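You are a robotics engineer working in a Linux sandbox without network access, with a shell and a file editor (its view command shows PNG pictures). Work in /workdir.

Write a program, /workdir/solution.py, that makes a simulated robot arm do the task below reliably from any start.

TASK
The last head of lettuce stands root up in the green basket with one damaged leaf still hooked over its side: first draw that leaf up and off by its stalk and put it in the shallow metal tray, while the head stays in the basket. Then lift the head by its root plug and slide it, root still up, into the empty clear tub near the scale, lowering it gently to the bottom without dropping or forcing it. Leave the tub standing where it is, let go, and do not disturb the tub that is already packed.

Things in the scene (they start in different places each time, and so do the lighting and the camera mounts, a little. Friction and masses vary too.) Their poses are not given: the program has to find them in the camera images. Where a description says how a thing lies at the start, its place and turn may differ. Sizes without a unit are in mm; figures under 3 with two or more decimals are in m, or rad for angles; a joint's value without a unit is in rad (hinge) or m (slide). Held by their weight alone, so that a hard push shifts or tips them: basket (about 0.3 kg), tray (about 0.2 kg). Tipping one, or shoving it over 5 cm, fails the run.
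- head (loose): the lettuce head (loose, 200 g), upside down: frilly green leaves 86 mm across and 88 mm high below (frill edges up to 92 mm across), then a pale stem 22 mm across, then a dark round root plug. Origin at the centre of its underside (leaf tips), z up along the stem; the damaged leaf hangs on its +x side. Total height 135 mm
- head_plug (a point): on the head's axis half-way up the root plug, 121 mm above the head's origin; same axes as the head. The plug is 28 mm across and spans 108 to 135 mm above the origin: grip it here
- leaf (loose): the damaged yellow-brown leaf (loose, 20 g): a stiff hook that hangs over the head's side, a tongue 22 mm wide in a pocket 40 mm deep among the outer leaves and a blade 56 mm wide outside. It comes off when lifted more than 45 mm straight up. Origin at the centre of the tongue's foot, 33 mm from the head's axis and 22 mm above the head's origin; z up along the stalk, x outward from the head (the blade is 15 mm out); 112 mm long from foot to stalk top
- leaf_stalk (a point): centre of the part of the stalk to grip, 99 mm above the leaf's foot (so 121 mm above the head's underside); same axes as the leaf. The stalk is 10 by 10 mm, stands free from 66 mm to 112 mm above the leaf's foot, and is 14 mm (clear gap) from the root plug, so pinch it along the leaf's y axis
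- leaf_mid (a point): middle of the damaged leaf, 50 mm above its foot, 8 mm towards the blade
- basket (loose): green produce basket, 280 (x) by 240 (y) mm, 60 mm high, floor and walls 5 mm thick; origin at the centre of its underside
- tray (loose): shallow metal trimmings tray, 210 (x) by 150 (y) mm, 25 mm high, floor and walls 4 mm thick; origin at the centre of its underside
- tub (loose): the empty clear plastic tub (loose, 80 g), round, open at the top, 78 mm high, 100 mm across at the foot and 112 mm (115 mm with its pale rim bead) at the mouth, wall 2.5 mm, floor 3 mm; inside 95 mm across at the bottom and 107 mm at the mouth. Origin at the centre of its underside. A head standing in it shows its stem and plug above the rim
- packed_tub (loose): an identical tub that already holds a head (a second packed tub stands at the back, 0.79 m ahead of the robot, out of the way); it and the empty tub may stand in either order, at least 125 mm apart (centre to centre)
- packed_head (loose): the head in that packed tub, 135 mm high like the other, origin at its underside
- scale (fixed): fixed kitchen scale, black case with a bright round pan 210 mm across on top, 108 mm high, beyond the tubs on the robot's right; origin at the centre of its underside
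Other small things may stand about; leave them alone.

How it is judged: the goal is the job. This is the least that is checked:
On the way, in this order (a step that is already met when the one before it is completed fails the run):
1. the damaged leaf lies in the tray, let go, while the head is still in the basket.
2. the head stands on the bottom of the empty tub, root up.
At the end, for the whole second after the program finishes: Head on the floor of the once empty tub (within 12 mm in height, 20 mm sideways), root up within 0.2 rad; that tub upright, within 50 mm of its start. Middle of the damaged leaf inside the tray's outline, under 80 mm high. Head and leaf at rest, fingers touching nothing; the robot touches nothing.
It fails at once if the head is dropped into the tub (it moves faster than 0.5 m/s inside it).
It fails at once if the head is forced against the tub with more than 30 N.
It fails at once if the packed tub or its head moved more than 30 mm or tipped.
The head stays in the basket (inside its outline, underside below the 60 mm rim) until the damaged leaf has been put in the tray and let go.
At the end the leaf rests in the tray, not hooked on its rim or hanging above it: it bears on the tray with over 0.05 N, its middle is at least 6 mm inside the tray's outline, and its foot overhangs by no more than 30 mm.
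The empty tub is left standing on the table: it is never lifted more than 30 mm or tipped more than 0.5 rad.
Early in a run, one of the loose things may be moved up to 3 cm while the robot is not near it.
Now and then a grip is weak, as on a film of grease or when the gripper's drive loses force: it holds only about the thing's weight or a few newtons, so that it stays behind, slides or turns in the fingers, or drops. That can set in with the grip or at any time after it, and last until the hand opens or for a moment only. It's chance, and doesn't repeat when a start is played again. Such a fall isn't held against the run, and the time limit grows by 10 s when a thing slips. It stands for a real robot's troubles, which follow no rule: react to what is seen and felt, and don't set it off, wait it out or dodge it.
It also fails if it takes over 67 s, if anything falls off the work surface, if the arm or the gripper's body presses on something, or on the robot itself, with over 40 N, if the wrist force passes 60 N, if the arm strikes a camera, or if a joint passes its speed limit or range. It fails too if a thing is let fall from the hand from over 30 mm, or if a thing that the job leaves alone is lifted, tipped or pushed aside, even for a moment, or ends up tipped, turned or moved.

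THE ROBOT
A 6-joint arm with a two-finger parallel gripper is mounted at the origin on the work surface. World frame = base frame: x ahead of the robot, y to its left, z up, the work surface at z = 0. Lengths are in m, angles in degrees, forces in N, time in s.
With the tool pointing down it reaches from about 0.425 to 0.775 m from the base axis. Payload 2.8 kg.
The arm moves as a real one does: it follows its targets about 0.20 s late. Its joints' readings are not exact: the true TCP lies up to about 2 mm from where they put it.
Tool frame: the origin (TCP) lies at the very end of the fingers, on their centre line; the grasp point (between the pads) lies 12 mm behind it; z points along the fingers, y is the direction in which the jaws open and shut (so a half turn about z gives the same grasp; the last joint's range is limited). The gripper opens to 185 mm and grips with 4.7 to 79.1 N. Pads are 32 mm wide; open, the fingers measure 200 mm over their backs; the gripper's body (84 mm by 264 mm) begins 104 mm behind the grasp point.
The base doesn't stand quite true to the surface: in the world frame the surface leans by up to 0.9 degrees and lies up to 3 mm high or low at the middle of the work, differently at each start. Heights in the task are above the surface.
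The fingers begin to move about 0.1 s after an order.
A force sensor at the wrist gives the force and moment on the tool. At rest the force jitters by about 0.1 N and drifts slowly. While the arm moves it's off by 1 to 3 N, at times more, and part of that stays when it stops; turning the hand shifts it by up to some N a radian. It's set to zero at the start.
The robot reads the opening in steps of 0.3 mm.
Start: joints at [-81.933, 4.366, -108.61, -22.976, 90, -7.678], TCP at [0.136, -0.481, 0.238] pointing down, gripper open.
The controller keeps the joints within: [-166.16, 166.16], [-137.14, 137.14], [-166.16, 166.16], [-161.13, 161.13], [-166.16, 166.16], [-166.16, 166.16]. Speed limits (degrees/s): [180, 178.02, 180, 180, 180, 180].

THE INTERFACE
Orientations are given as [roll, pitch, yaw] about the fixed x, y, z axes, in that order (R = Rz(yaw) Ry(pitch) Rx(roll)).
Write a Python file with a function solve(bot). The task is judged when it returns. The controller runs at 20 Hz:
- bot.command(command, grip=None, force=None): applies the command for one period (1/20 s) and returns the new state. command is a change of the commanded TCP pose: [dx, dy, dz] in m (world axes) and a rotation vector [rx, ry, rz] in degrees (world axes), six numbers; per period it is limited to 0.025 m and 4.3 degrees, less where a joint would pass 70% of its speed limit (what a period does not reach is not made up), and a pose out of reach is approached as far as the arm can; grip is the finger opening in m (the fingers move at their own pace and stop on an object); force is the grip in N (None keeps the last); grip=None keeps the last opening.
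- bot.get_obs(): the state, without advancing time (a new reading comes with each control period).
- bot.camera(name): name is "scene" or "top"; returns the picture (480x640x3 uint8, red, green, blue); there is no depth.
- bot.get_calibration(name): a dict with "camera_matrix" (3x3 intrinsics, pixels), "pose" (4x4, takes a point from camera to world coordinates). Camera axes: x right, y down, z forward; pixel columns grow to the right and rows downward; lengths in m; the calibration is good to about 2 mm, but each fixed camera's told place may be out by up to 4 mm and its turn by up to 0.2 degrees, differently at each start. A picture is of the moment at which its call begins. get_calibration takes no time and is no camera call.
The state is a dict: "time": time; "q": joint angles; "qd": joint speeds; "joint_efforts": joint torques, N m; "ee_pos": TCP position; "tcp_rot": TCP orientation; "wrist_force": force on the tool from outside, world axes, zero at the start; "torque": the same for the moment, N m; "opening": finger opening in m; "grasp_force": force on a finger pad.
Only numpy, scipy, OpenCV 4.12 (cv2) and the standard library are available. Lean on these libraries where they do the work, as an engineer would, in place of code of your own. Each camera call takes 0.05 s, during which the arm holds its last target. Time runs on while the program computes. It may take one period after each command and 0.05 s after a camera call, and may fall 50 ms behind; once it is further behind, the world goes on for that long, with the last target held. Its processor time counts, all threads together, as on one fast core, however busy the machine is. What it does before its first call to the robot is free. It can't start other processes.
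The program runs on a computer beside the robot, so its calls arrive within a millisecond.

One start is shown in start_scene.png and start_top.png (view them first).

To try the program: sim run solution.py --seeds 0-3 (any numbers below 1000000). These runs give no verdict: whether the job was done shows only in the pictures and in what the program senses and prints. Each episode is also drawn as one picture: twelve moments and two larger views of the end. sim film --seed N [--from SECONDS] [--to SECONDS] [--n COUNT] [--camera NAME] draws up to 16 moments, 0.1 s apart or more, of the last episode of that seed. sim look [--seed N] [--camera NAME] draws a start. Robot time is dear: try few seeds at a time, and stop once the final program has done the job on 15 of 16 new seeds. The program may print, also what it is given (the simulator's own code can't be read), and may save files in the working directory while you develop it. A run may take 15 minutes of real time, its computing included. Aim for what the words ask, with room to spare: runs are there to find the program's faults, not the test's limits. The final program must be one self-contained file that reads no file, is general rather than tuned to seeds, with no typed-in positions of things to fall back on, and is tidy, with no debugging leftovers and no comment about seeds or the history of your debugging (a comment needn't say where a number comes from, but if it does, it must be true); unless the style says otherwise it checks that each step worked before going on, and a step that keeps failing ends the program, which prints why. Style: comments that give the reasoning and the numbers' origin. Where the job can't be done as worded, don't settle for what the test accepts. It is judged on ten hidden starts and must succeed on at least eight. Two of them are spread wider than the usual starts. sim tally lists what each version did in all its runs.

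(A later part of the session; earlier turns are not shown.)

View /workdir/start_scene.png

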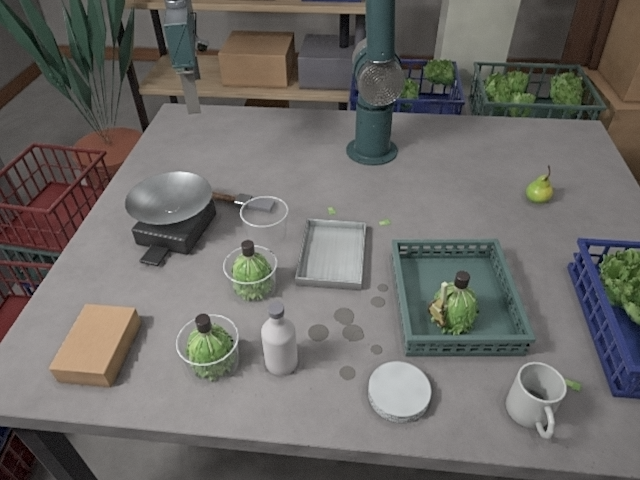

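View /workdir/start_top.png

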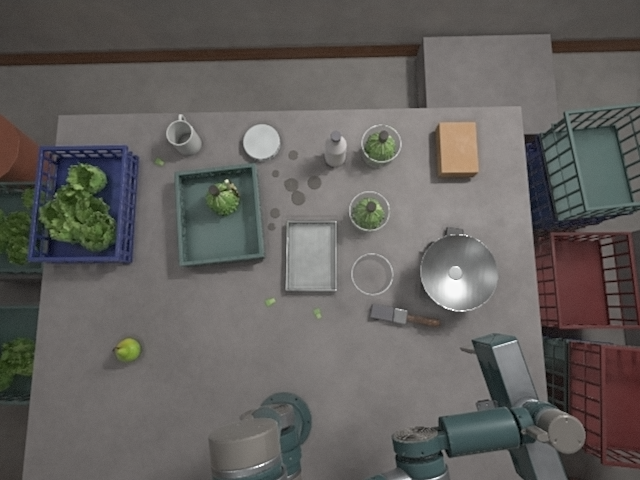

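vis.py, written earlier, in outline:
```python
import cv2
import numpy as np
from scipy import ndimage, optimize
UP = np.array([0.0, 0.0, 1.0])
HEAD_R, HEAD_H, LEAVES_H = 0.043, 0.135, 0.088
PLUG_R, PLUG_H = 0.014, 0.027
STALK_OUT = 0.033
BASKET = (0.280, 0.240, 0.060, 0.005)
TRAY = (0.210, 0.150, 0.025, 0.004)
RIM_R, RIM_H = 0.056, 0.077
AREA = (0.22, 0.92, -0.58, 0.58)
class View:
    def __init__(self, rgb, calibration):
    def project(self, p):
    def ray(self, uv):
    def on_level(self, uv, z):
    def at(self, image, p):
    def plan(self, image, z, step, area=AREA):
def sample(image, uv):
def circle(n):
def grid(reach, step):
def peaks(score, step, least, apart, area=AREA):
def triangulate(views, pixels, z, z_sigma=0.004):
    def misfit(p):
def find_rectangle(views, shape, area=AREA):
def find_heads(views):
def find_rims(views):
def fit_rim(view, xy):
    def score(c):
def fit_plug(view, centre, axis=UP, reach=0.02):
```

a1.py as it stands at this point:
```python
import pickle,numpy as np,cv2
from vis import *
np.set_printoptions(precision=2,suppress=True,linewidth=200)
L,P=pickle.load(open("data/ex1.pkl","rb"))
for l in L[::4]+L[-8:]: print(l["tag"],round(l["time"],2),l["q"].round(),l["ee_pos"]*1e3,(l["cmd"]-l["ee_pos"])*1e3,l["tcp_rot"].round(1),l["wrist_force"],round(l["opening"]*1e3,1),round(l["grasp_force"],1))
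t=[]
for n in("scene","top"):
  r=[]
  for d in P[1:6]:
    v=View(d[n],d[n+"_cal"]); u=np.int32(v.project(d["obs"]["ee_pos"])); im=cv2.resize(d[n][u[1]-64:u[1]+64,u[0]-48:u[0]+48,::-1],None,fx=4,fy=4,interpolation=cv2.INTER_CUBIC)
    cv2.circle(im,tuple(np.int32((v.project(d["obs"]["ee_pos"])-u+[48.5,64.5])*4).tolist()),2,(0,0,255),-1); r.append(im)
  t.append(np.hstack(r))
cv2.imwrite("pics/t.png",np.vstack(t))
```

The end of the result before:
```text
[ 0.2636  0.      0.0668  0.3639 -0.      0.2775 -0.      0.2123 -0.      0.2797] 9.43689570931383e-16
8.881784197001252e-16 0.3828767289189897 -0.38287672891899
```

```bash
cd /workdir; cat > arm.py <<'E'

from scipy.spatial.transform import Rotation
DT = 0.05
PAD_BACK = 0.012
SHOULDER_H, SIDE_OFFSET, UPPER_ARM, FOREARM, WRIST_LINK, HAND = 0.2636, 0.0668, 0.3639, 0.2775, 0.2123, 0.2797

class Failed(Exception): pass
class Slipped(Exception): pass

def unit(v): return v / np.linalg.norm(v)
def heading(yaw): return np.array([np.cos(yaw), np.sin(yaw), 0.0])
def pose(point, yaw, lean=(0.0, 0.0)): return np.array([*point, yaw, *lean[:2]], float)
def lean_towards(direction, angle): return np.cross(UP, direction) * angle
def orientation(p):
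    p = np.asarray(p)
    zero = 0 * p[..., 0]
    return Rotation.from_rotvec(np.stack([p[..., 4], p[..., 5], zero], -1)) * Rotation.from_euler("xyz", np.stack([zero + np.pi, zero, p[..., 3]], -1))
def joints(poses):
    poses = np.atleast_2d(poses)
    R = orientation(poses).as_matrix()
    x, z = R[:, :, 0], R[:, :, 2]
    w = poses[:, :3] + (PAD_BACK - HAND) * z
    q1 = np.arctan2(w[:, 1], w[:, 0]) - np.arcsin(np.minimum(SIDE_OFFSET / np.hypot(w[:, 0], w[:, 1]), 1))
    out = np.stack([np.cos(q1), np.sin(q1), 0 * q1], 1)
    side = np.cross(UP, out)
    link = np.cross(z, side); link /= np.linalg.norm(link, axis=1, keepdims=True)
    e = w - WRIST_LINK * link
    r, h = (e * out).sum(1), e[:, 2] - SHOULDER_H
    bend = np.arccos(np.clip((r * r + h * h - UPPER_ARM ** 2 - FOREARM ** 2) / (2 * UPPER_ARM * FOREARM), -1, 1))
    q2 = np.arctan2(r, h) - np.arctan2(FOREARM * np.sin(bend), UPPER_ARM + FOREARM * np.cos(bend))
    q4 = np.arctan2((link * out).sum(1), link[:, 2]) - q2 - bend
    q5 = np.arccos(-(side * z).sum(1))
    q6 = np.arctan2((x * np.cross(z, link)).sum(1), (x * link).sum(1))
    return np.degrees(np.stack([q1, q2, -bend, q4, q5, q6], 1))

def near_yaw(yaw, point):
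    bearing = np.arctan2(point[1], point[0])
    return bearing + (yaw - bearing + np.pi / 2) % np.pi - np.pi / 2

def line(a, b, n=20): return np.linspace(a, b, n)
def swing(a, b, n=30):
    path = line(a, b, n)
    r = np.linspace(np.hypot(*a[:2]), np.hypot(*b[:2]), n)
    t = np.linspace(np.arctan2(a[1], a[0]), np.arctan2(b[1], b[0]), n)
    path[:, 0], path[:, 1] = r * np.cos(t), r * np.sin(t)
    return path

class Arm:
    def __init__(self, bot):
        self.bot = bot
        self.obs = bot.get_obs()
        self.target = pose(self.point(), np.radians(self.obs["tcp_rot"][2]))
        self.turn = Rotation.from_euler("xyz", self.obs["tcp_rot"], degrees=True)
        self.tcp = np.array(self.obs["ee_pos"])
        self.home = self.target.copy()
        self.grip, self.force, self.held = None, None, None
        self.forces = []
    def point(self):
        return self.obs["ee_pos"] - PAD_BACK * Rotation.from_euler("xyz", self.obs["tcp_rot"], degrees=True).apply(UP)
    def step(self, target=None):
        if target is not None: self.target = np.array(target)
        turn = orientation(self.target)
        tcp = self.target[:3] + PAD_BACK * turn.apply(UP)
        self.obs = self.bot.command(np.r_[tcp - self.tcp, (turn * self.turn.inv()).as_rotvec(degrees=True)], grip=self.grip, force=self.force)
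        self.tcp, self.turn = tcp, turn
        self.forces.append(np.array(self.obs["wrist_force"]))
        if self.held and self.obs["opening"] < self.held:
            self.held = None
            raise Slipped
    def wait(self, t):
        for _ in range(round(t / DT)): self.step()
    def felt(self, n=5): return np.mean(self.forces[-n:], 0)
    def follow(self, path, speed, stop=None):
        d = np.diff(path, axis=0)
        cost = np.max([np.linalg.norm(d[:, :3], axis=1) / speed, np.linalg.norm(d[:, 3:], axis=1) / 1.2,
                       np.abs(np.diff(joints(path), axis=0)).max(1) / 85], 0) + 1e-9
        s = np.append(0, np.cumsum(cost))
        ramp = max(2, round(min(0.5, 0.15 + speed) / DT))
        n = int(np.ceil(s[-1] / DT))
        rate = np.convolve(np.ones(n), np.hanning(ramp + 2)[1:-1])
        for u in np.cumsum(rate) / rate.sum() * s[-1]:
            self.step([np.interp(u, s, c) for c in path.T])
            if stop and stop():
                return True
        return False
    def move(self, goal, speed=0.15): self.follow(line(self.target, goal), speed)
    def swing(self, goal, speed=0.45): self.follow(swing(self.target, goal), speed)
    def rise(self, z, speed=0.2):
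        if z > self.target[2]: self.move(pose([*self.target[:2], z], self.target[3], self.target[4:]), speed)
    def lower(self, z, speed, base, limit):
        goal = self.target.copy(); goal[2] = z
        if self.follow(line(self.target, goal), speed, lambda: self.felt(2)[2] - base > limit):
            goal[2] = self.point()[2]
            self.step(goal)
            return True
        return False
    def look(self):
        return [View(self.bot.camera(n), self.bot.get_calibration(n)) for n in ("top", "scene")]
E
cat > job1.py <<'E'
def solve(bot):
    np.set_printoptions(precision=4,suppress=True)
    a=Arm(bot); V=a.look()
    def head(V,h):
        f=[fit_plug(v,np.append(h,.1265)) for v in V]; P,e=triangulate(V,[x for x,b in f],.129,.004); return P,f
    tr=find_rectangle(V,TRAY); ba=find_rectangle(V,BASKET); H=find_heads(V); Rm=find_rims(V)
    h=min(H,key=lambda h:np.linalg.norm(h[0]-ba[1]))[0]; P,f=head(V,h)
    px,s,o=find_stalk([(v,x-v.project(P)) for v,(x,b) in zip(V,f)],P); S,e=triangulate(V,px,P[2]+.007,.003)
    yaw=np.arctan2(*(S-P)[1::-1]); print(P,S,np.degrees(yaw),tr)
    a.grip=.04; a.swing(pose([*S[:2],.235],yaw)); a.wait(.3); a.look()
    a.move(pose(S-[0,0,.016],yaw),.12); a.wait(.3); a.grip,a.force=0,15; a.wait(.6); a.held=.004
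    a.rise(a.target[2]+.06,.08); a.rise(.26); a.wait(.2); a.look()
    c=np.append(tr[1],.004); d=heading(tr[2])*(1 if np.hypot(*tr[1])<.6 else -1); t0=np.radians(28); Lg=.096
    foot=c-d*.05; arc=lambda t,l: pose(foot+Lg*(d*np.sin(t)+UP*np.cos(t)),tr[2],lean_towards(d,l))
    g=arc(t0,t0); a.swing(g+[0,0,.13,0,0,0],.35); a.move(g+[0,0,.025,0,0,0],.15); a.force=4.7; a.wait(.6); a.look()
    base=a.felt()[2]; print("touch",a.lower(g[2]-.03,.02,base,1.0),a.target[2]-g[2],a.obs["time"]); foot[2]+=a.target[2]-g[2]
    a.follow(np.array([arc(t,l) for t,l in zip(np.linspace(t0,np.radians(66),12),np.linspace(t0,0,12))]),.05); a.wait(.3); a.look()
    a.held=None; a.grip=.04; a.wait(.5); a.look(); a.rise(.22); a.swing(a.home); a.wait(.2); V=a.look()
    H=find_heads(V); Rm=find_rims(V); h=min(H,key=lambda h:np.linalg.norm(h[0]-ba[1]))[0]; P2,f=head(V,h); print("head moved",P2-P); P=P2
    tub=max(Rm[:3],key=lambda r:min(np.linalg.norm(r[0]-h[0]) for h in H))[0]
    T,e=triangulate(V,[fit_rim(v,tub)[0] for v in V],RIM_H,.004); print(T)
    a.grip=.06; a.swing(pose([*P[:2],.22],0)); a.move(pose(P-[0,0,.004],0),.12); a.wait(.4); f0=a.felt(); a.look(); a.grip,a.force=0,25; a.wait(.6); a.held=.015; print(a.obs["opening"],a.felt()-f0); a.look()
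    z0=a.target[2]; a.rise(z0+.15,.12); a.wait(.4); print("weight",a.felt()-f0); a.look()
    a.swing(pose([*T[:2],a.target[2]],0),.3); a.move(pose([*T[:2],z0+.10],0),.1); a.force=8; a.wait(.5); a.look(); base=a.felt()[2]
    print(a.lower(z0+.015,.05,base,2.5),a.lower(z0-.025,.012,base,1.5),a.target[2]-z0,"pred",T[2]-RIM_H-(P[2]-.129)-.002); a.wait(.4); print(a.felt()[2]-base); a.look()
    a.held=None; a.grip=.06; a.wait(.5); a.rise(.22); a.swing(a.home); a.wait(.2); V=a.look()
    T2,e=triangulate(V,[fit_rim(v,tub)[0] for v in V],RIM_H,.004); print("tub moved",T2-T,head(V,T2[:2])[0]-T2,a.obs["time"])
E
cat > wrap.py <<'E'

import pickle as _pk, os as _os, traceback as _tb, uuid as _u
_solve=solve
class _Bot:
    def __init__(s,b): s.b=b; s.L=[]; s.P=[]; s.o=b.get_obs()
    def command(s,c,grip=None,force=None):
        s.o=s.b.command(c,grip=grip,force=force); s.L.append(dict(s.o,grip=grip,force=force,cmd=np.array(c))); return s.o
    def get_obs(s): return s.b.get_obs()
    def get_calibration(s,n): return s.b.get_calibration(n)
    def camera(s,n):
        im=s.b.camera(n); s.P.append((n,im,s.b.get_calibration(n),s.o)); return im
def solve(bot):
    b=_Bot(bot)
    try: _solve(b)
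    finally:
        k=_u.uuid4().hex[:4]; print("LOG",k); _pk.dump((b.L,b.P),open(f"/workdir/data/r_{k}.pkl","wb"))
E
cat vis.py arm.py job1.py wrap.py > ex2.py
python3 - <<'E'
import pickle,sys; sys.path.insert(0,'/workdir')
from ex2 import *
L,P=pickle.load(open("/workdir/data/ex1.pkl","rb"))
for l in L[::60]+L[-1:]:
    R=Rotation.from_euler("xyz",l["tcp_rot"],degrees=True); z=R.apply(UP); lean=np.cross(-UP,z); lean=lean/np.linalg.norm(lean)*np.arccos(-z[2])
    yaw=(Rotation.from_rotvec(-lean)*R).as_euler("xyz")[2]
    print((joints(pose(l["ee_pos"]-.012*z,yaw,lean))-l["q"]).round(2))
E
sim run ex2.py --seeds 1; sim run ex2.py --seeds 4; sim tally | tail -2
```

```text
[[0.   0.   0.02 0.02 0.   0.  ]]
[[ 0.    0.    0.02  0.02 -0.    0.  ]]
[[ 0.    0.    0.02  0.02 -0.    0.  ]]
[[ 0.    0.    0.02  0.02 -0.    0.  ]]
[[ 0.    0.    0.02  0.02 -0.    0.  ]]
[[ 0.   -0.04  0.01  0.05 -0.    0.  ]]
seed 1: ran (37.65 s, 0.4 s of it while the program computed)
  peaks (forces smoothed over 0.04 s; joint_speed as a share of its limit): {'wrist_N': 8.42, 'joint_speed': 0.31}
  printed:
    [0.5524 0.2737 0.1271] [0.5949 0.2695 0.133 ] -5.564679009283284 (0.5766422780282159, array([ 0.4204, -0.1224]), np.float64(-0.05235987755982989))
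    touch True 0.0029965353540323952 12.4833
    head moved [-0.0032  0.0004  0.0002]
    [ 0.5357 -0.3663  0.0746]
    0.027456 [ 0.0081 -0.0195  0.6077]
    weight [-0.0878 -0.0213 -2.4535]
    False True -0.0006523186349618459 pred -0.0026574836172971444
    8.9699644020615
    tub moved [ 0.0002  0.     -0.0003] [0.0046 0.0022 0.0501] 36.1667
    LOG 7576
seed 1 drawn, picture: /workdir/pics/film_14_1.png
1 run
seed 4: stopped at 28.36 s: the force at the wrist passed 60 N (28.36 s, 0.32 s of it while the program computed)
  peaks (forces smoothed over 0.04 s; joint_speed as a share of its limit): {'wrist_N': 61.05, 'joint_speed': 0.46}
  printed:
    [0.5549 0.2936 0.132 ] [0.5831 0.2593 0.1401] -50.58408334891088 (0.5342629330639753, array([ 0.6272, -0.04  ]), np.float64(0.05235987755982989))
    touch True 0.009301935707760653 11.6917
    head moved [-0.0024 -0.0005  0.0001]
    [ 0.4074 -0.2132  0.0791]
    0.027456 [0.277  0.0422 0.304 ]
    weight [ 0.0866 -0.0749 -2.5084]
    LOG ed0f
seed 4 drawn, picture: /workdir/pics/film_15_4.png
1 run
version 3, ex2.py: 2 runs, on seeds 1,4; peak wrist force 61 N, highest fall 2 mm, largest shift of a thing to be left alone 1 mm
The program as it stands hasn't run.
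```

View /workdir/pics/film_14_1.png

View /workdir/pics/film_15_4.png

```bash
cd /workdir; cat > lg.py <<'E'
import pickle,numpy as np,sys
np.set_printoptions(precision=1,suppress=True,linewidth=200)
L,P=pickle.load(open(f"data/r_{sys.argv[1]}.pkl","rb")); a,b,n=float(sys.argv[2]),float(sys.argv[3]),int(sys.argv[4])
for l in [l for l in L if a<=l["time"]<=b][::n]: print("%.2f"%l["time"],l["q"].round().astype(int),l["ee_pos"]*1e3,"c",l["cmd"][:3]*1e3,"F",l["wrist_force"],"M",l["torque"]*100,"%.1f %.1f"%(l["opening"]*1e3,l["grasp_force"]))
E
cat > crops.py <<'E'
import pickle,numpy as np,cv2,sys
from vis import *
L,P=pickle.load(open(f"data/r_{sys.argv[1]}.pkl","rb"))
t=[]
for n,im,cal,o in P:
    if n!=sys.argv[2] or o["ee_pos"][0]<.2: continue
    v=View(im,cal); u=np.clip(np.int32(v.project(o["ee_pos"]-[0,0,.04])),[60,70],[580,410]); c=cv2.resize(im[u[1]-70:u[1]+70,u[0]-60:u[0]+60,::-1],None,fx=3,fy=3,interpolation=cv2.INTER_CUBIC)
    cv2.circle(c,tuple(np.int32((v.project(o["ee_pos"])-u+[60.5,70.5])*3).tolist()),2,(0,0,255),-1); cv2.putText(c,"%.1f"%o["time"],(5,20),0,.7,(0,255,255),2); t.append(c)
while len(t)%5: t.append(0*t[0])
cv2.imwrite("pics/t.png",np.vstack([np.hstack(t[i:i+5]) for i in range(0,len(t),5)]))
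E
python3 lg.py 7576 11 15.5 2; echo;  python3 lg.py 7576 31.5 33.5 1; echo; python3 lg.py ed0f 26 29 2; python3 crops.py 7576 scene
```

View /workdir/pics/t.png

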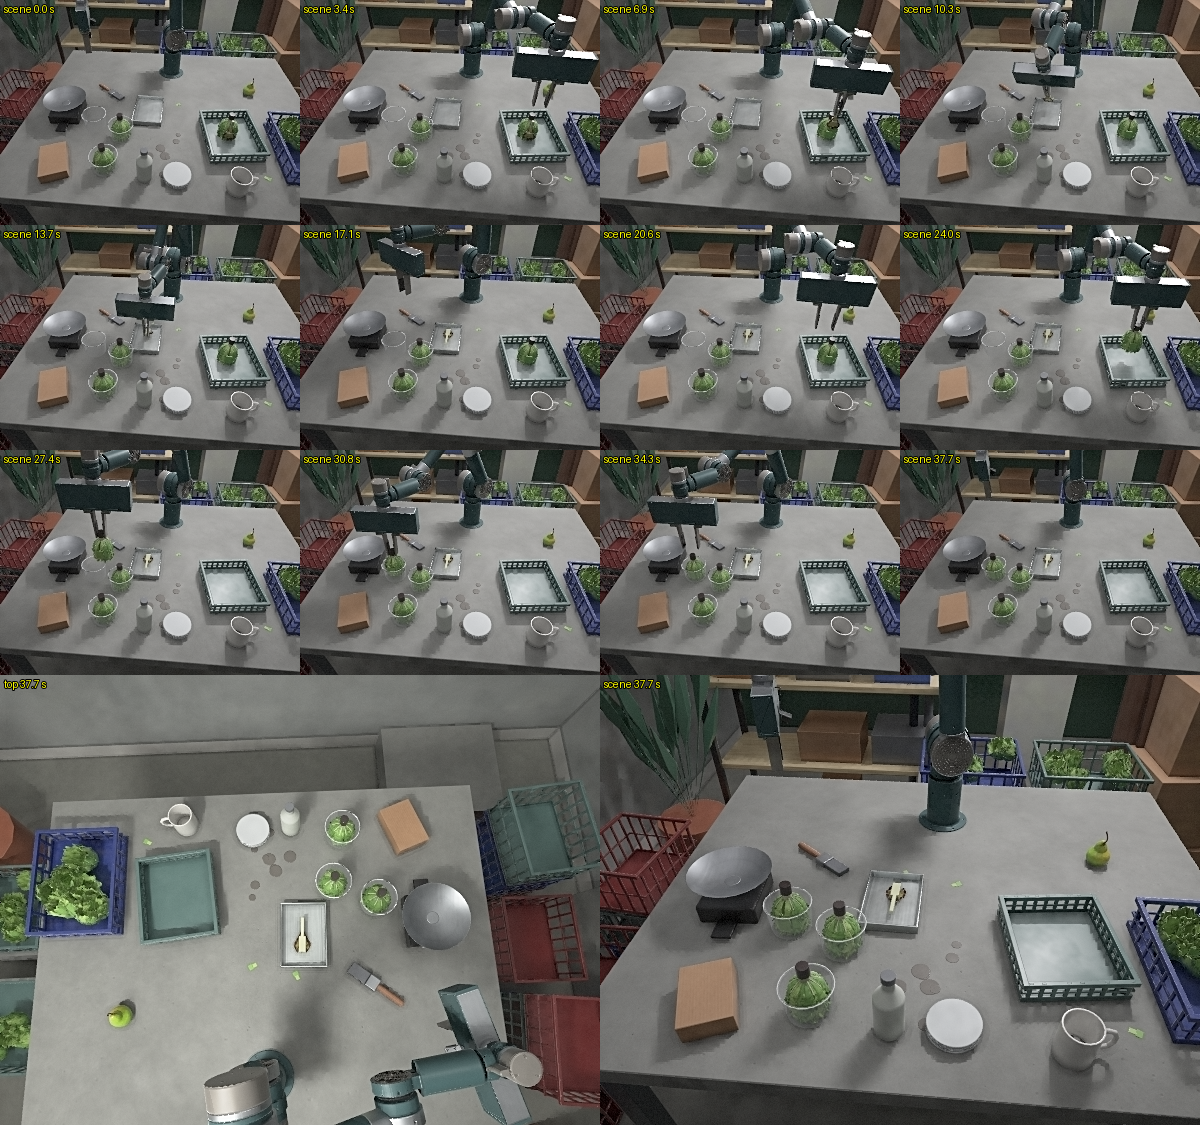

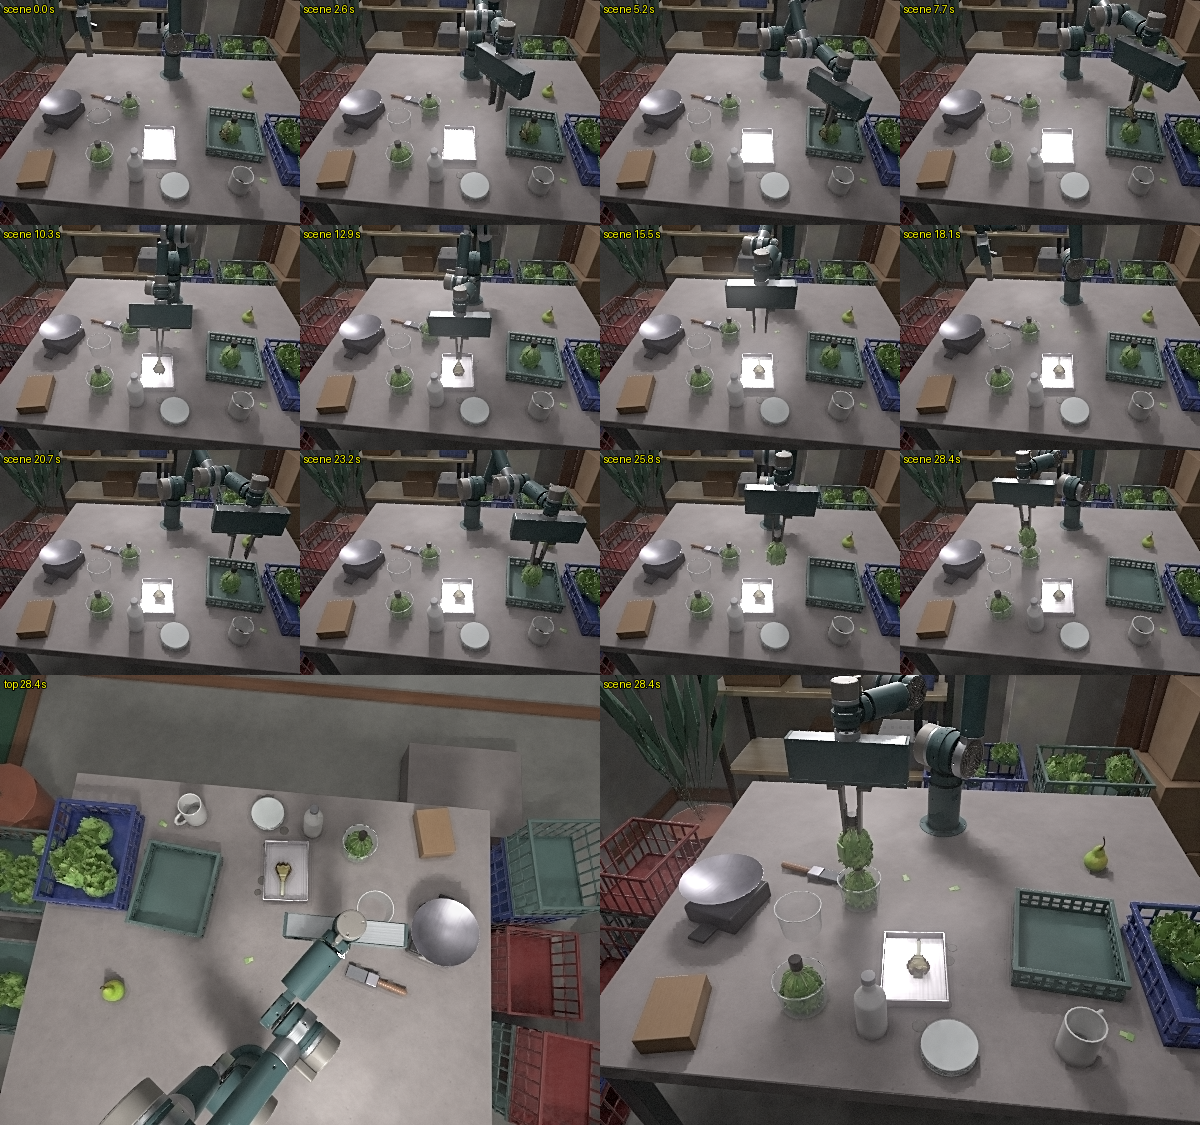

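```text
11.08 [ -20   21 -103   -7   82  -15] [ 409.9 -122.3  104.1] c [ 0.   0.  -0.2] F [ 2.2  4.1 -1.8] M [  5.1 -70.7   6.3] 10.0 4.7
11.18 [ -20   21 -103   -7   82  -15] [ 410.  -122.3  103.9] c [ 0.  0. -1.] F [ 2.3  4.1 -1.9] M [  5.4 -70.3   5.7] 10.0 4.7
11.28 [ -20   21 -103   -8   82  -15] [ 410.1 -122.4  103.1] c [ 0.  0. -1.] F [ 2.3  4.  -1.8] M [  3.7 -71.5   5.5] 10.0 4.7
11.38 [ -20   22 -103   -8   82  -15] [ 409.9 -122.3  101.5] c [ 0.  0. -1.] F [ 2.4  4.1 -1.8] M [  4.  -72.2   5.9] 10.0 4.7
11.48 [ -20   22 -103   -8   82  -15] [ 409.9 -122.3   99.7] c [ 0.  0. -1.] F [ 2.2  4.  -2. ] M [  3.3 -70.8   6.5] 10.0 4.7
11.58 [ -20   22 -103   -9   82  -15] [ 409.8 -122.3   97.7] c [ 0.  0. -1.] F [ 2.2  4.1 -2. ] M [  3.5 -71.3   6.9] 10.0 4.7
11.68 [ -20   22 -104   -9   82  -15] [ 409.8 -122.3   95.8] c [ 0.  0. -1.] F [ 2.   3.7 -2.2] M [  3.9 -72.2   5.6] 10.0 4.7
11.78 [ -20   22 -104   -9   82  -15] [ 409.9 -122.3   93.9] c [ 0.  0. -1.] F [ 2.3  4.1 -2.2] M [  3.6 -71.    6. ] 10.0 4.7
11.88 [ -20   22 -104  -10   82  -15] [ 409.9 -122.3   91.9] c [ 0.  0. -1.] F [ 2.   4.2 -1.8] M [  3.6 -71.    7.3] 10.0 4.7
11.98 [ -20   23 -104  -10   82  -15] [ 409.9 -122.3   90. ] c [ 0.  0. -1.] F [ 2.4  3.7 -2. ] M [  4.2 -70.8   6.1] 10.0 4.7
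12.08 [ -20   23 -104  -10   82  -15] [ 409.9 -122.3   88. ] c [ 0.  0. -1.] F [ 2.4  4.  -2.3] M [  4.  -71.3   5.2] 10.0 4.7
12.18 [ -20   23 -105  -11   82  -15] [ 409.9 -122.3   86. ] c [ 0.  0. -1.] F [ 2.1  4.1 -1.9] M [  4.7 -71.4   5.6] 10.0 4.7
12.28 [ -20   23 -105  -11   82  -15] [ 409.9 -122.3   84.1] c [ 0.  0. -1.] F [ 2.2  4.  -2. ] M [  4.1 -71.4   5.4] 10.0 4.7
12.38 [ -20   23 -105  -12   82  -15] [ 409.9 -122.3   82.1] c [ 0.  0. -1.] F [ 2.3  3.9 -2.1] M [  2.9 -70.8   7. ] 10.0 4.7
12.48 [ -20   24 -105  -12   82  -15] [ 410.2 -122.4   80.3] c [0.  0.  4.5] F [2.7 4.1 0.8] M [  6.2 -51.7   5.7] 10.0 4.7
12.58 [ -20   24 -105  -12   82  -15] [ 410.  -122.3   79.7] c [ 1.2 -0.1 -0.7] F [ 2.4  4.1 -0.3] M [  3.5 -48.    5.7] 10.0 4.7
12.68 [ -20   24 -105  -12   82  -15] [ 410.5 -122.6   79.3] c [ 2.3 -0.1 -1.3] F [ 2.3  4.4 -0.3] M [ 13.4 -52.1   0.7] 10.0 4.7
12.78 [ -20   23 -106  -14   82  -16] [ 412.7 -123.3   78.1] c [ 2.3 -0.1 -1.4] F [ 1.8  4.  -0.7] M [  8.7 -47.5   3.4] 10.0 4.7
12.88 [ -21   23 -108  -17   83  -16] [ 416.1 -123.5   76. ] c [ 2.2 -0.1 -1.5] F [ 2.2  4.  -0.6] M [  5.6 -44.5   6. ] 10.0 4.7
12.98 [ -21   23 -110  -21   83  -16] [ 420.1 -123.7   73.4] c [ 2.1 -0.1 -1.7] F [ 2.2  3.4 -0.2] M [  3.4 -40.5   6.9] 10.0 4.7
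13.08 [ -21   22 -112  -25   84  -17] [ 424.2 -123.9   70.4] c [ 2.  -0.1 -1.8] F [ 1.7  4.5 -0.4] M [  2.6 -36.6   7.9] 10.0 4.7
13.18 [ -21   22 -115  -29   84  -17] [ 428.4 -124.1   67.1] c [ 1.9 -0.1 -1.8] F [1.9 4.4 0. ] M [  0.6 -31.8   8.7] 10.0 4.7
13.28 [ -21   22 -117  -34   85  -17] [ 432.5 -124.4   64. ] c [ 1.9 -0.1 -1.9] F [ 2.1  4.6 -0.4] M [  5.2 -27.1   7.2] 10.0 4.7
13.38 [ -21   22 -119  -38   85  -18] [ 437.  -124.8   62. ] c [ 1.8 -0.1 -1.9] F [ 1.5  4.5 -0.1] M [  6.9 -20.1   6.9] 10.0 4.7
13.48 [ -22   23 -121  -43   86  -18] [ 441.3 -125.2   59.1] c [ 1.7 -0.1 -2. ] F [1.2 3.7 0.4] M [  6.9 -14.1   7.6] 10.0 4.7
13.58 [ -22   23 -124  -48   87  -19] [ 444.9 -125.4   55.3] c [ 1.5 -0.1 -2.1] F [1.3 3.9 0.7] M [  4.6 -17.8   7.6] 10.0 4.7
13.68 [ -22   24 -126  -53   87  -19] [ 448.3 -125.6   51.3] c [ 1.4 -0.1 -2.2] F [2.3 3.7 0.7] M [  5.3 -15.5   7.3] 10.0 4.7
13.78 [ -23   25 -128  -58   88  -19] [ 451.5 -125.8   47.2] c [ 1.3 -0.1 -2.2] F [1.7 3.7 1.2] M [  4.5 -12.2   5.8] 10.0 4.7
13.88 [ -23   27 -131  -64   89  -20] [ 454.4 -126.    42.9] c [ 0.6 -0.  -1.1] F [2.1 3.5 1.3] M [ 2.9 -8.7  7.3] 10.0 4.7
13.98 [ -23   28 -132  -69   89  -20] [ 455.6 -125.8   38.3] c [0. 0. 0.] F [1.4 4.2 1.2] M [ 2.5 -3.3  8. ] 10.0 4.7
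14.08 [ -23   29 -134  -72   90  -20] [ 455.9 -125.5   35.5] c [0. 0. 0.] F [1.5 4.1 0.8] M [3.5 2.2 8.4] 10.0 4.7
14.18 [ -23   29 -134  -73   90  -20] [ 456.9 -125.4   35.1] c [0. 0. 0.] F [1.6 3.9 1.2] M [ 4.3 11.4  7.6] 10.0 4.7
14.38 [ -23   29 -134  -74   90  -20] [ 458.2 -125.3   35.5] c [0. 0. 0.] F [0.9 3.9 0.9] M [ 0.1 10.9  7.1] 10.0 4.7
14.48 [ -23   29 -134  -74   90  -20] [ 458.3 -125.    35.3] c [0. 0. 0.] F [ 1.   4.3 -0.1] M [ 4.6 -1.2  7.3] 14.0 0.0
14.58 [ -23   29 -134  -74   90  -20] [ 458.1 -124.9   35. ] c [0. 0. 0.] F [ 1.   4.2 -0.1] M [ 3.5 -0.8  7.5] 30.3 0.0
14.68 [ -23   29 -134  -74   90  -20] [ 458.1 -124.9   35. ] c [0. 0. 0.] F [1.2 4.1 0. ] M [ 3.5 -1.   6.9] 38.7 0.0
14.78 [ -23   29 -134  -74   90  -20] [ 458.1 -124.8   34.9] c [0. 0. 0.] F [1.3 4.  0.2] M [ 3.2 -2.4  7.6] 39.9 0.0
14.98 [ -23   29 -134  -74   90  -20] [ 458.1 -124.8   34.8] c [0.  0.  0.4] F [1.3 4.3 0.1] M [ 3.7 -0.4  7.4] 39.9 0.0
15.08 [ -23   29 -134  -74   90  -20] [ 458.1 -124.8   34.9] c [0.  0.  3.6] F [1.2 4.  0.1] M [ 4.1 -1.7  7.4] 39.9 0.0
15.18 [ -23   29 -134  -73   90  -20] [ 456.9 -124.3   35.2] c [0.  0.  8.1] F [ 1.6  3.8 -1.1] M [ 2.4 -4.7  7.9] 39.9 0.0
15.28 [ -23   28 -134  -71   90  -20] [ 453.7 -122.9   40.5] c [0.  0.  9.7] F [ 0.8  4.7 -1.7] M [5.1 1.8 7.7] 39.9 0.0
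15.38 [ -23   25 -133  -68   90  -20] [ 453.9 -123.    54.2] c [0.  0.  9.7] F [ 1.9  3.4 -0.4] M [ 3.3 -2.4  7.5] 39.9 0.0
15.48 [ -23   22 -132  -63   90  -20] [ 455.  -123.4   72. ] c [0.  0.  9.7] F [1.3 3.6 0.1] M [ 3.3 -3.5  6.6] 39.9 0.0

31.52 [-40  35 -91 -36  90 -40] [ 535.8 -366.8  122.9] c [ 0.   0.  -0.6] F [ 1.2  4.3 -2.2] M [ 2.9 -0.5  7.6] 27.8 7.9
31.57 [-40  35 -91 -36  90 -40] [ 535.8 -366.8  122.2] c [ 0.   0.  -0.6] F [ 1.2  4.2 -2.3] M [4.3 0.3 7.1] 27.8 7.9
31.62 [-40  35 -91 -36  90 -40] [ 535.8 -366.8  121.6] c [ 0.   0.  -0.6] F [ 1.2  4.4 -2.5] M [ 4.2 -1.2  7. ] 27.8 7.9
31.67 [-40  35 -91 -36  90 -40] [ 535.8 -366.8  121. ] c [ 0.   0.  -0.6] F [ 1.2  4.2 -2.6] M [ 3.3 -0.6  7.5] 27.8 7.9
31.72 [-40  35 -91 -36  90 -40] [ 535.8 -366.8  120.4] c [ 0.   0.  -0.6] F [ 1.   4.2 -2.3] M [ 4.5 -0.4  7.1] 27.8 7.9
31.77 [-40  35 -91 -36  90 -40] [ 535.8 -366.8  119.8] c [ 0.   0.  -0.6] F [ 1.3  4.1 -2.4] M [ 2.7 -0.5  6. ] 27.8 7.9
31.82 [-40  35 -91 -36  90 -40] [ 535.8 -366.8  119.2] c [ 0.   0.  -0.6] F [ 1.   4.2 -2.1] M [ 3.1 -0.3  7.2] 27.8 7.9
31.87 [-40  35 -91 -36  90 -40] [ 535.7 -366.8  118.6] c [ 0.   0.  -0.6] F [ 1.2  4.3 -2.1] M [ 4.3 -1.3  7.5] 27.8 7.9
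31.92 [-40  35 -91 -36  90 -40] [ 535.7 -366.8  118. ] c [ 0.   0.  -0.6] F [ 1.3  4.3 -2.4] M [3.6 0.5 6.9] 27.8 7.9
31.97 [-40  35 -91 -36  90 -40] [ 535.7 -366.8  117.4] c [ 0.   0.  -0.6] F [ 1.2  4.5 -2.4] M [ 3.3 -0.8  7. ] 27.8 7.9
32.02 [-40  35 -91 -37  90 -40] [ 535.8 -366.8  116.8] c [ 0.   0.  -0.6] F [ 1.2  4.3 -2.4] M [ 4.  -0.7  7.3] 27.8 7.9
32.07 [-40  35 -91 -37  90 -40] [ 535.8 -366.8  116.2] c [ 0.   0.  -0.6] F [ 1.3  4.2 -2.4] M [ 3.3 -0.3  7. ] 27.8 7.9
32.12 [-40  35 -91 -37  90 -40] [ 535.7 -366.8  115.6] c [ 0.   0.  -0.6] F [ 1.2  4.2 -2.6] M [ 3.5 -1.6  7.6] 27.8 7.9
32.17 [-40  35 -91 -37  90 -40] [ 535.8 -366.8  115. ] c [ 0.   0.  -0.6] F [ 1.2  4.2 -2.2] M [ 4.2 -0.7  9. ] 27.8 7.9
32.22 [-40  35 -91 -37  90 -40] [ 535.8 -366.8  114.4] c [ 0.   0.  -0.6] F [ 0.9  4.1 -2.3] M [ 4.4 -0.1  7.1] 27.8 7.9
32.27 [-40  35 -91 -37  90 -40] [ 535.8 -366.8  113.8] c [ 0.   0.  -0.6] F [ 1.   4.2 -2.2] M [ 4.4 -0.1  7.8] 27.8 7.9
32.32 [-40  36 -92 -37  90 -40] [ 535.7 -366.8  113.2] c [ 0.   0.  -0.6] F [ 1.   4.1 -2.3] M [ 3.9 -0.8  6.7] 27.8 7.9
32.37 [-40  36 -92 -37  90 -40] [ 535.8 -366.8  112.6] c [ 0.   0.  -0.6] F [ 1.2  4.4 -2.4] M [4.  0.3 7.8] 27.8 7.9
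32.42 [-40  36 -92 -37  90 -40] [ 535.7 -366.8  112. ] c [ 0.   0.  -0.6] F [ 1.1  4.5 -2.3] M [3.5 0.7 7. ] 27.8 7.9
32.47 [-40  36 -92 -37  90 -40] [ 535.7 -366.8  111.4] c [ 0.   0.  -0.6] F [ 1.1  4.3 -2.2] M [ 3.9 -1.5  7.9] 27.8 7.9
32.52 [-40  36 -92 -38  90 -40] [ 535.8 -366.8  110.8] c [ 0.   0.  -0.6] F [ 1.1  4.2 -2.3] M [ 3.1 -0.3  7.3] 27.8 7.9
32.57 [-40  36 -92 -38  90 -40] [ 536.1 -367.   110.7] c [ 0.   0.  -0.6] F [1.4 4.1 1.5] M [12.7 -2.6  6.8] 27.8 7.9
32.62 [-40  36 -92 -38  90 -40] [ 536.3 -367.3  110.5] c [0.  0.  3.5] F [1.1 4.  2.4] M [ 8.3 -1.3  6.9] 27.8 7.9
32.67 [-40  36 -92 -38  90 -40] [ 536.4 -367.4  110.5] c [0. 0. 0.] F [0.9 3.6 3.5] M [-1.5  5.1  6.2] 27.8 7.9
32.72 [-40  36 -92 -38  90 -40] [ 536.4 -367.4  110.5] c [0. 0. 0.] F [0.8 3.8 3.6] M [1.3 4.9 6.8] 27.8 7.9
32.77 [-40  36 -92 -38  90 -40] [ 536.4 -367.4  110.5] c [0. 0. 0.] F [0.8 3.8 3.5] M [1.1 4.4 6. ] 27.8 7.9
32.82 [-40  36 -92 -38  90 -40] [ 536.4 -367.4  110.5] c [0. 0. 0.] F [1.  3.8 3.7] M [-0.1  4.9  7.5] 27.8 7.9
32.87 [-40  36 -92 -38  90 -40] [ 536.4 -367.4  110.5] c [0. 0. 0.] F [1.  3.5 5.1] M [-9.8  4.3  6.2] 27.8 7.9
32.92 [-40  36 -92 -38  90 -40] [ 536.2 -367.3  110.4] c [0. 0. 0.] F [1.  2.3 7.7] M [-37.6   0.9   5.4] 27.8 7.9
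32.97 [-40  36 -92 -38  90 -40] [ 536.2 -367.4  110.4] c [0. 0. 0.] F [1.  2.4 8.4] M [-32.7  -1.9   7.3] 27.8 7.9
33.02 [-40  36 -92 -38  90 -40] [ 536.1 -367.4  110.4] c [0. 0. 0.] F [1.1 2.3 8.2] M [-37.7  -4.5   6.8] 27.8 8.0
33.17 [-40  36 -92 -38  90 -40] [ 536.  -367.5  110.4] c [0. 0. 0.] F [1.3 2.3 8.6] M [-36.4  -7.8   7.9] 27.8 7.9
33.22 [-40  36 -92 -38  90 -40] [ 536.  -367.5  110.3] c [0. 0. 0.] F [1.2 2.4 8.6] M [-36.7  -7.3   7. ] 27.8 7.9
33.27 [-40  36 -92 -38  90 -40] [ 535.5 -367.   109.7] c [0. 0. 0.] F [ 1.4  4.1 -0.3] M [ 0.3 -2.3  7. ] 31.8 0.1
33.32 [-40  36 -92 -38  90 -40] [ 535.3 -366.8  109.5] c [0. 0. 0.] F [ 1.2  4.1 -0.1] M [ 3.8 -0.8  6.9] 39.3 0.0
33.37 [-40  36 -92 -38  90 -40] [ 535.2 -366.7  109.4] c [0. 0. 0.] F [1.2 4.1 0.1] M [ 4.1 -3.1  8.1] 48.0 0.0
33.42 [-40  36 -92 -38  90 -40] [ 535.1 -366.6  109.3] c [0. 0. 0.] F [1.2 4.2 0.1] M [ 4.5 -2.6  7.1] 55.5 0.0
33.47 [-40  36 -92 -38  90 -40] [ 535.  -366.5  109.2] c [0. 0. 0.] F [1.3 4.3 0.2] M [ 4.  -2.2  7.4] 58.3 0.0

26.02 [-11   8 -98 -16  90 -11] [530.8 -32.6 268.1] c [ -6.8 -13.3   0. ] F [ 3.3 -1.4 -1.2] M [ -3.7 -12.4   2.8] 27.5 25.0
26.12 [ -14    6 -100  -16   90  -14] [519.2 -60.1 268.1] c [ -7.5 -12.9   0. ] F [ 2.6 -1.  -1.1] M [ -3.6 -12.3   2.3] 27.5 25.0
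26.22 [ -17    5 -102  -17   90  -17] [505.9 -86.9 268.1] c [ -8.4 -12.3   0. ] F [ 2.4 -0.6 -2.5] M [ -4.1 -11.8   3.4] 27.5 25.0
26.32 [ -21    3 -103  -17   90  -21] [ 491.1 -112.8  268.1] c [ -9.1 -11.8   0. ] F [ 2.2 -1.2 -2.7] M [ -5.  -11.8   3.1] 27.5 25.0
26.42 [ -24    2 -105  -17   90  -24] [ 474.7 -137.7  268.2] c [ -9.6 -11.    0. ] F [ 2.9 -1.3 -2.3] M [ -4.  -12.8   2.5] 27.5 25.0
26.52 [ -27    0 -107  -17   90  -27] [ 456.8 -161.4  268.2] c [-8.2 -8.3  0. ] F [ 2.1 -1.8 -2.5] M [-7.5 -9.1  2.3] 27.5 25.0
26.62 [ -31   -1 -108  -17   90  -31] [ 438.8 -182.5  268.2] c [-4.4 -4.1  0. ] F [ 2.6 -1.4 -2.2] M [-11.9  -2.5   3. ] 27.5 25.0
26.72 [ -33   -2 -109  -17   90  -33] [ 423.8 -198.5  268.5] c [-1.  -0.9  0. ] F [ 2.5 -2.4 -2. ] M [-17.2   5.3   2.5] 27.5 25.0
26.82 [ -35   -3 -110  -17   90  -35] [ 414.4 -207.8  268.6] c [ 0.   0.  -0.4] F [ 2.2 -2.2 -2.5] M [-15.1   3.6   3.2] 27.5 25.0
26.92 [ -36   -3 -110  -17   90  -36] [ 409.9 -211.6  267.6] c [ 0.  0. -3.] F [ 2.3 -1.1 -2.3] M [-5.1 -0.9  2. ] 27.5 25.0
27.02 [ -36   -4 -111  -17   90  -36] [ 408.6 -213.1  265.7] c [ 0.   0.  -4.5] F [ 2.9 -1.2 -2.1] M [-4.1 -6.8  3.8] 27.5 25.0
27.12 [ -36   -3 -112  -19   90  -36] [ 408.3 -213.7  261.6] c [ 0.   0.  -4.5] F [ 2.5 -0.6 -1.6] M [-1.4 -6.5  3.5] 27.5 25.0
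27.22 [ -36   -3 -113  -20   90  -36] [ 407.9 -213.6  253.4] c [ 0.   0.  -4.5] F [ 3.3 -0.4 -2. ] M [-0.7 -8.1  2.8] 27.5 25.0
27.32 [ -36   -3 -114  -23   90  -36] [ 412.5 -216.3  251.3] c [ 0.   0.  -4.5] F [ 0.   3.2 42.2] M [125.9  35.7   5.5] 27.5 25.1
27.42 [ -36   -2 -115  -25   90  -36] [ 415.5 -218.1  247.7] c [ 0.  0. -3.] F [ 1.1  2.9 45.8] M [115.2 -11.    4.2] 27.8 24.7
27.52 [ -36   -2 -116  -27   90  -36] [ 415.2 -218.   239.2] c [ 0.   0.  -0.4] F [ 0.9  3.  45.9] M [117.1  -7.1   4.8] 27.5 24.9
27.62 [ -36   -1 -117  -28   90  -36] [ 413.7 -216.6  230.9] c [0. 0. 0.] F [-1.7  4.5 51.1] M [255.6 165.3   8.7] 27.5 34.8
27.72 [ -36   -1 -118  -29   90  -36] [ 414.9 -217.4  230.7] c [0. 0. 0.] F [-4.1  6.8 56.1] M [291.8 221.9  12. ] 27.5 38.4
27.82 [ -36   -1 -118  -29   90  -36] [ 415.8 -217.4  230.6] c [0. 0. 0.] F [ 2.5  5.7 50.9] M [230.3  -2.7  -1.6] 27.1 36.2
27.92 [ -36   -1 -118  -29   90  -36] [ 416.  -217.5  230.6] c [0. 0. 0.] F [ 2.   6.5 51.9] M [249.5  14.4   2.5] 27.1 36.4
28.02 [ -36   -1 -118  -29   90  -36] [ 416.1 -217.6  230.6] c [0. 0. 0.] F [ 1.8  6.5 52.4] M [254.1  21.8   3.5] 27.1 36.5
28.22 [ -36   -1 -118  -29   90  -36] [ 416.1 -217.6  230.6] c [ 0.   0.  -1.2] F [ 1.5  6.7 52.7] M [258.9  28.1   3.7] 27.1 36.7
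28.32 [ -36   -1 -118  -29   90  -36] [ 416.6 -217.9  230.6] c [ 0.   0.  -2.4] F [-0.2  7.5 59.5] M [305.2  85.5  12.7] 27.5 38.6
```

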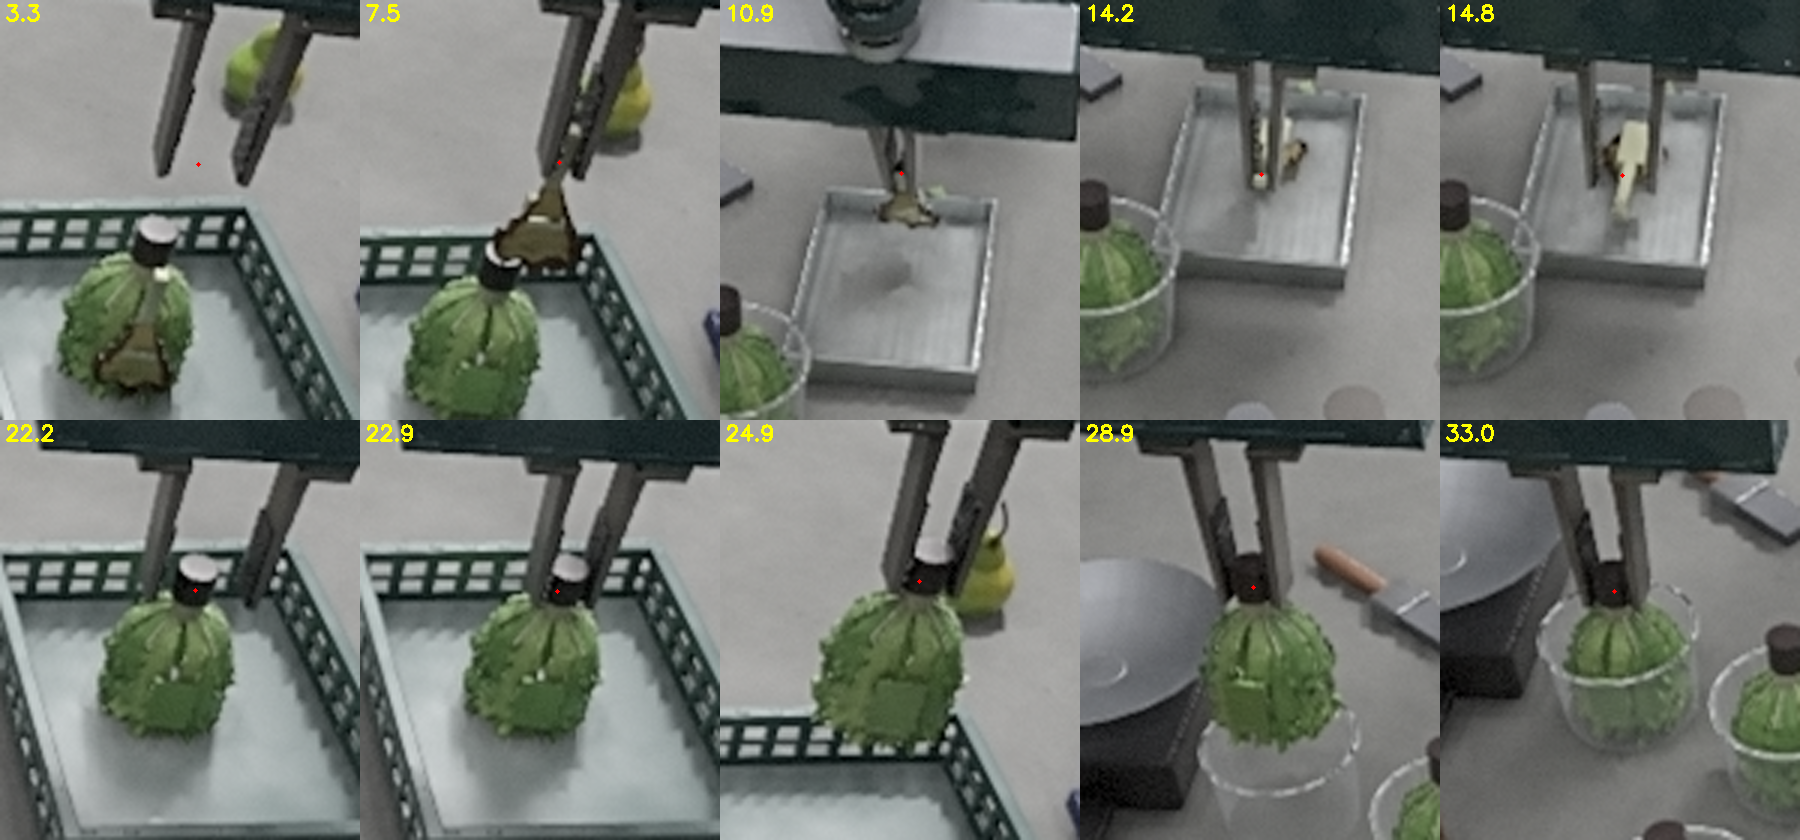

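```bash
cd /workdir; cat > z2.py <<'E'
import pickle,numpy as np,cv2,sys
from vis import *
rows=[]
for k,c in(("7576",[.42,-.122,.01]),("ed0f",[.627,-.04,.01])):
    L,P=pickle.load(open(f"data/r_{k}.pkl","rb"))
    for n,im,cal,o in P:
        if o["ee_pos"][0]<.2 and 10<o["time"]<25:
            v=View(im,cal); u=np.int32(v.project(np.array(c))); s=np.s_[u[1]-40:u[1]+40,u[0]-40:u[0]+40]
            f=lambda a:cv2.resize(np.uint8(np.clip(a,0,255)),(400,400),interpolation=cv2.INTER_NEAREST)
            g=lambda a:cv2.cvtColor(f(a),cv2.COLOR_GRAY2BGR)
            rows.append(np.vstack([f(im[s][...,::-1]),g(v.yellow[s]*1500+50),g(v.red[s]*1500+128)]))
cv2.imwrite("pics/t.png",np.hstack(rows))
E
python3 z2.py
```

View /workdir/pics/t.png

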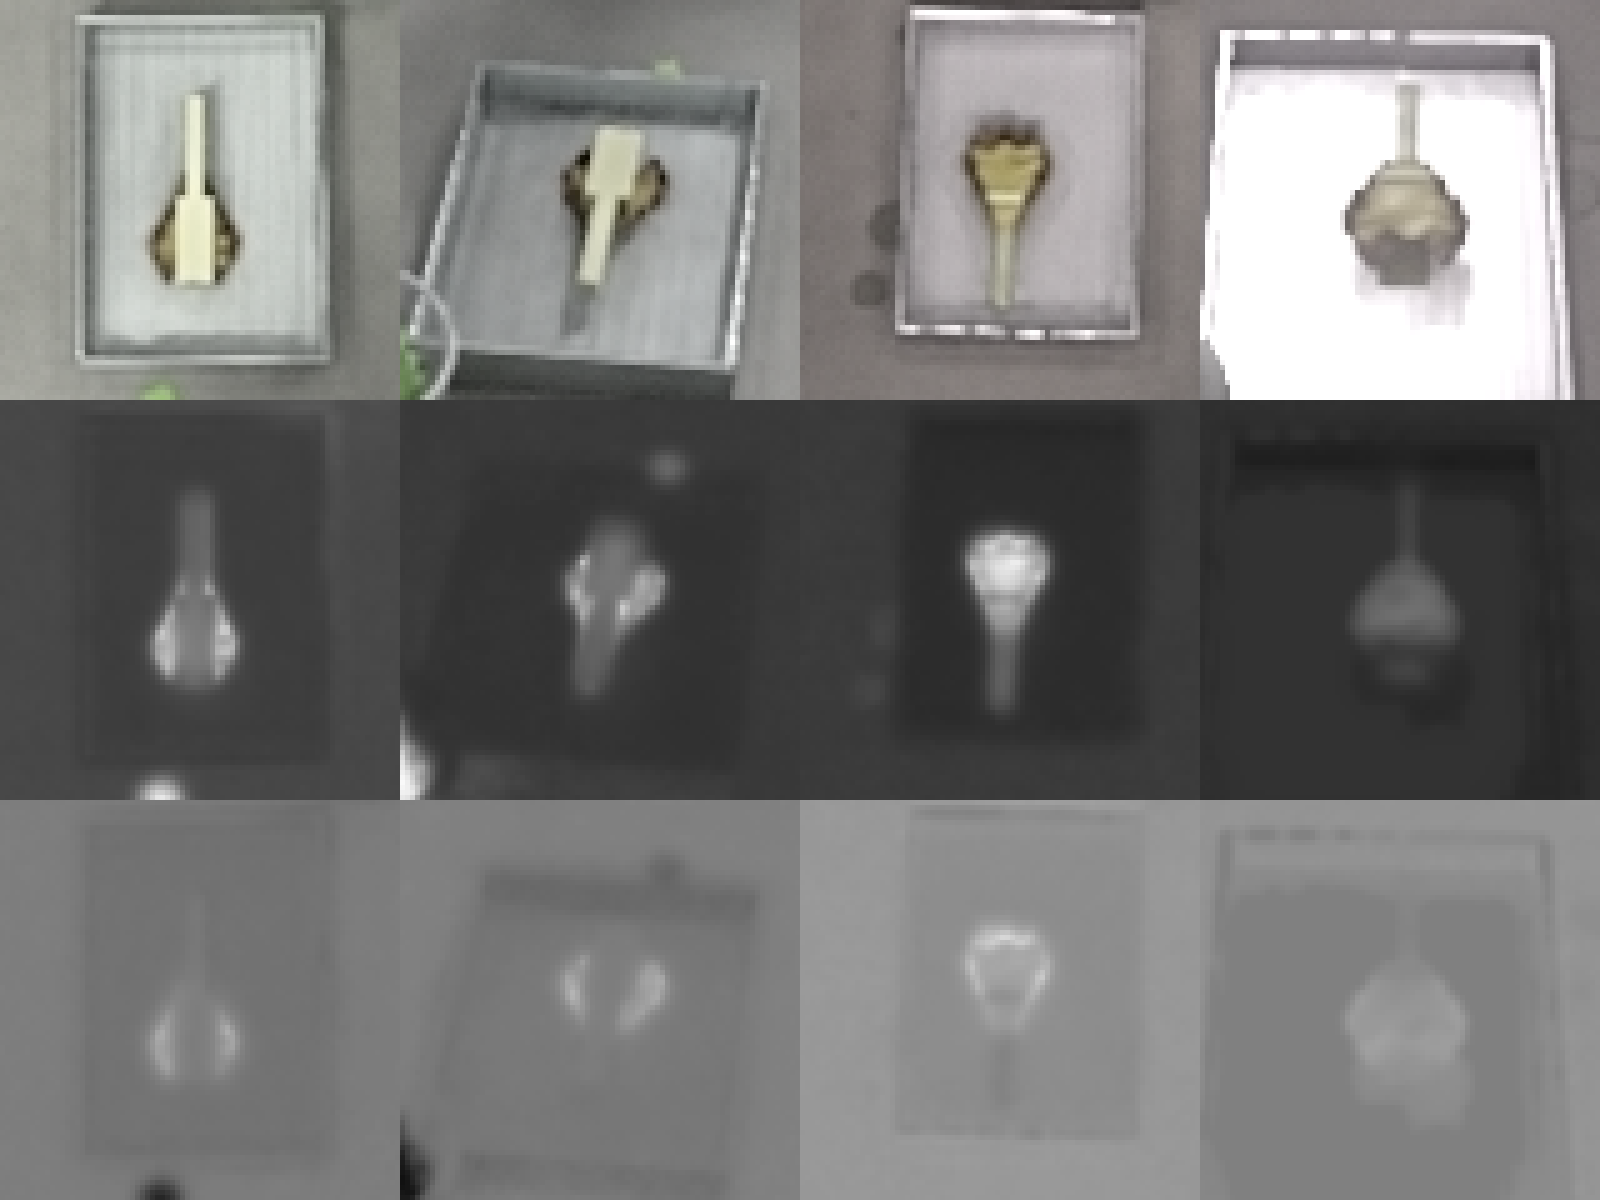

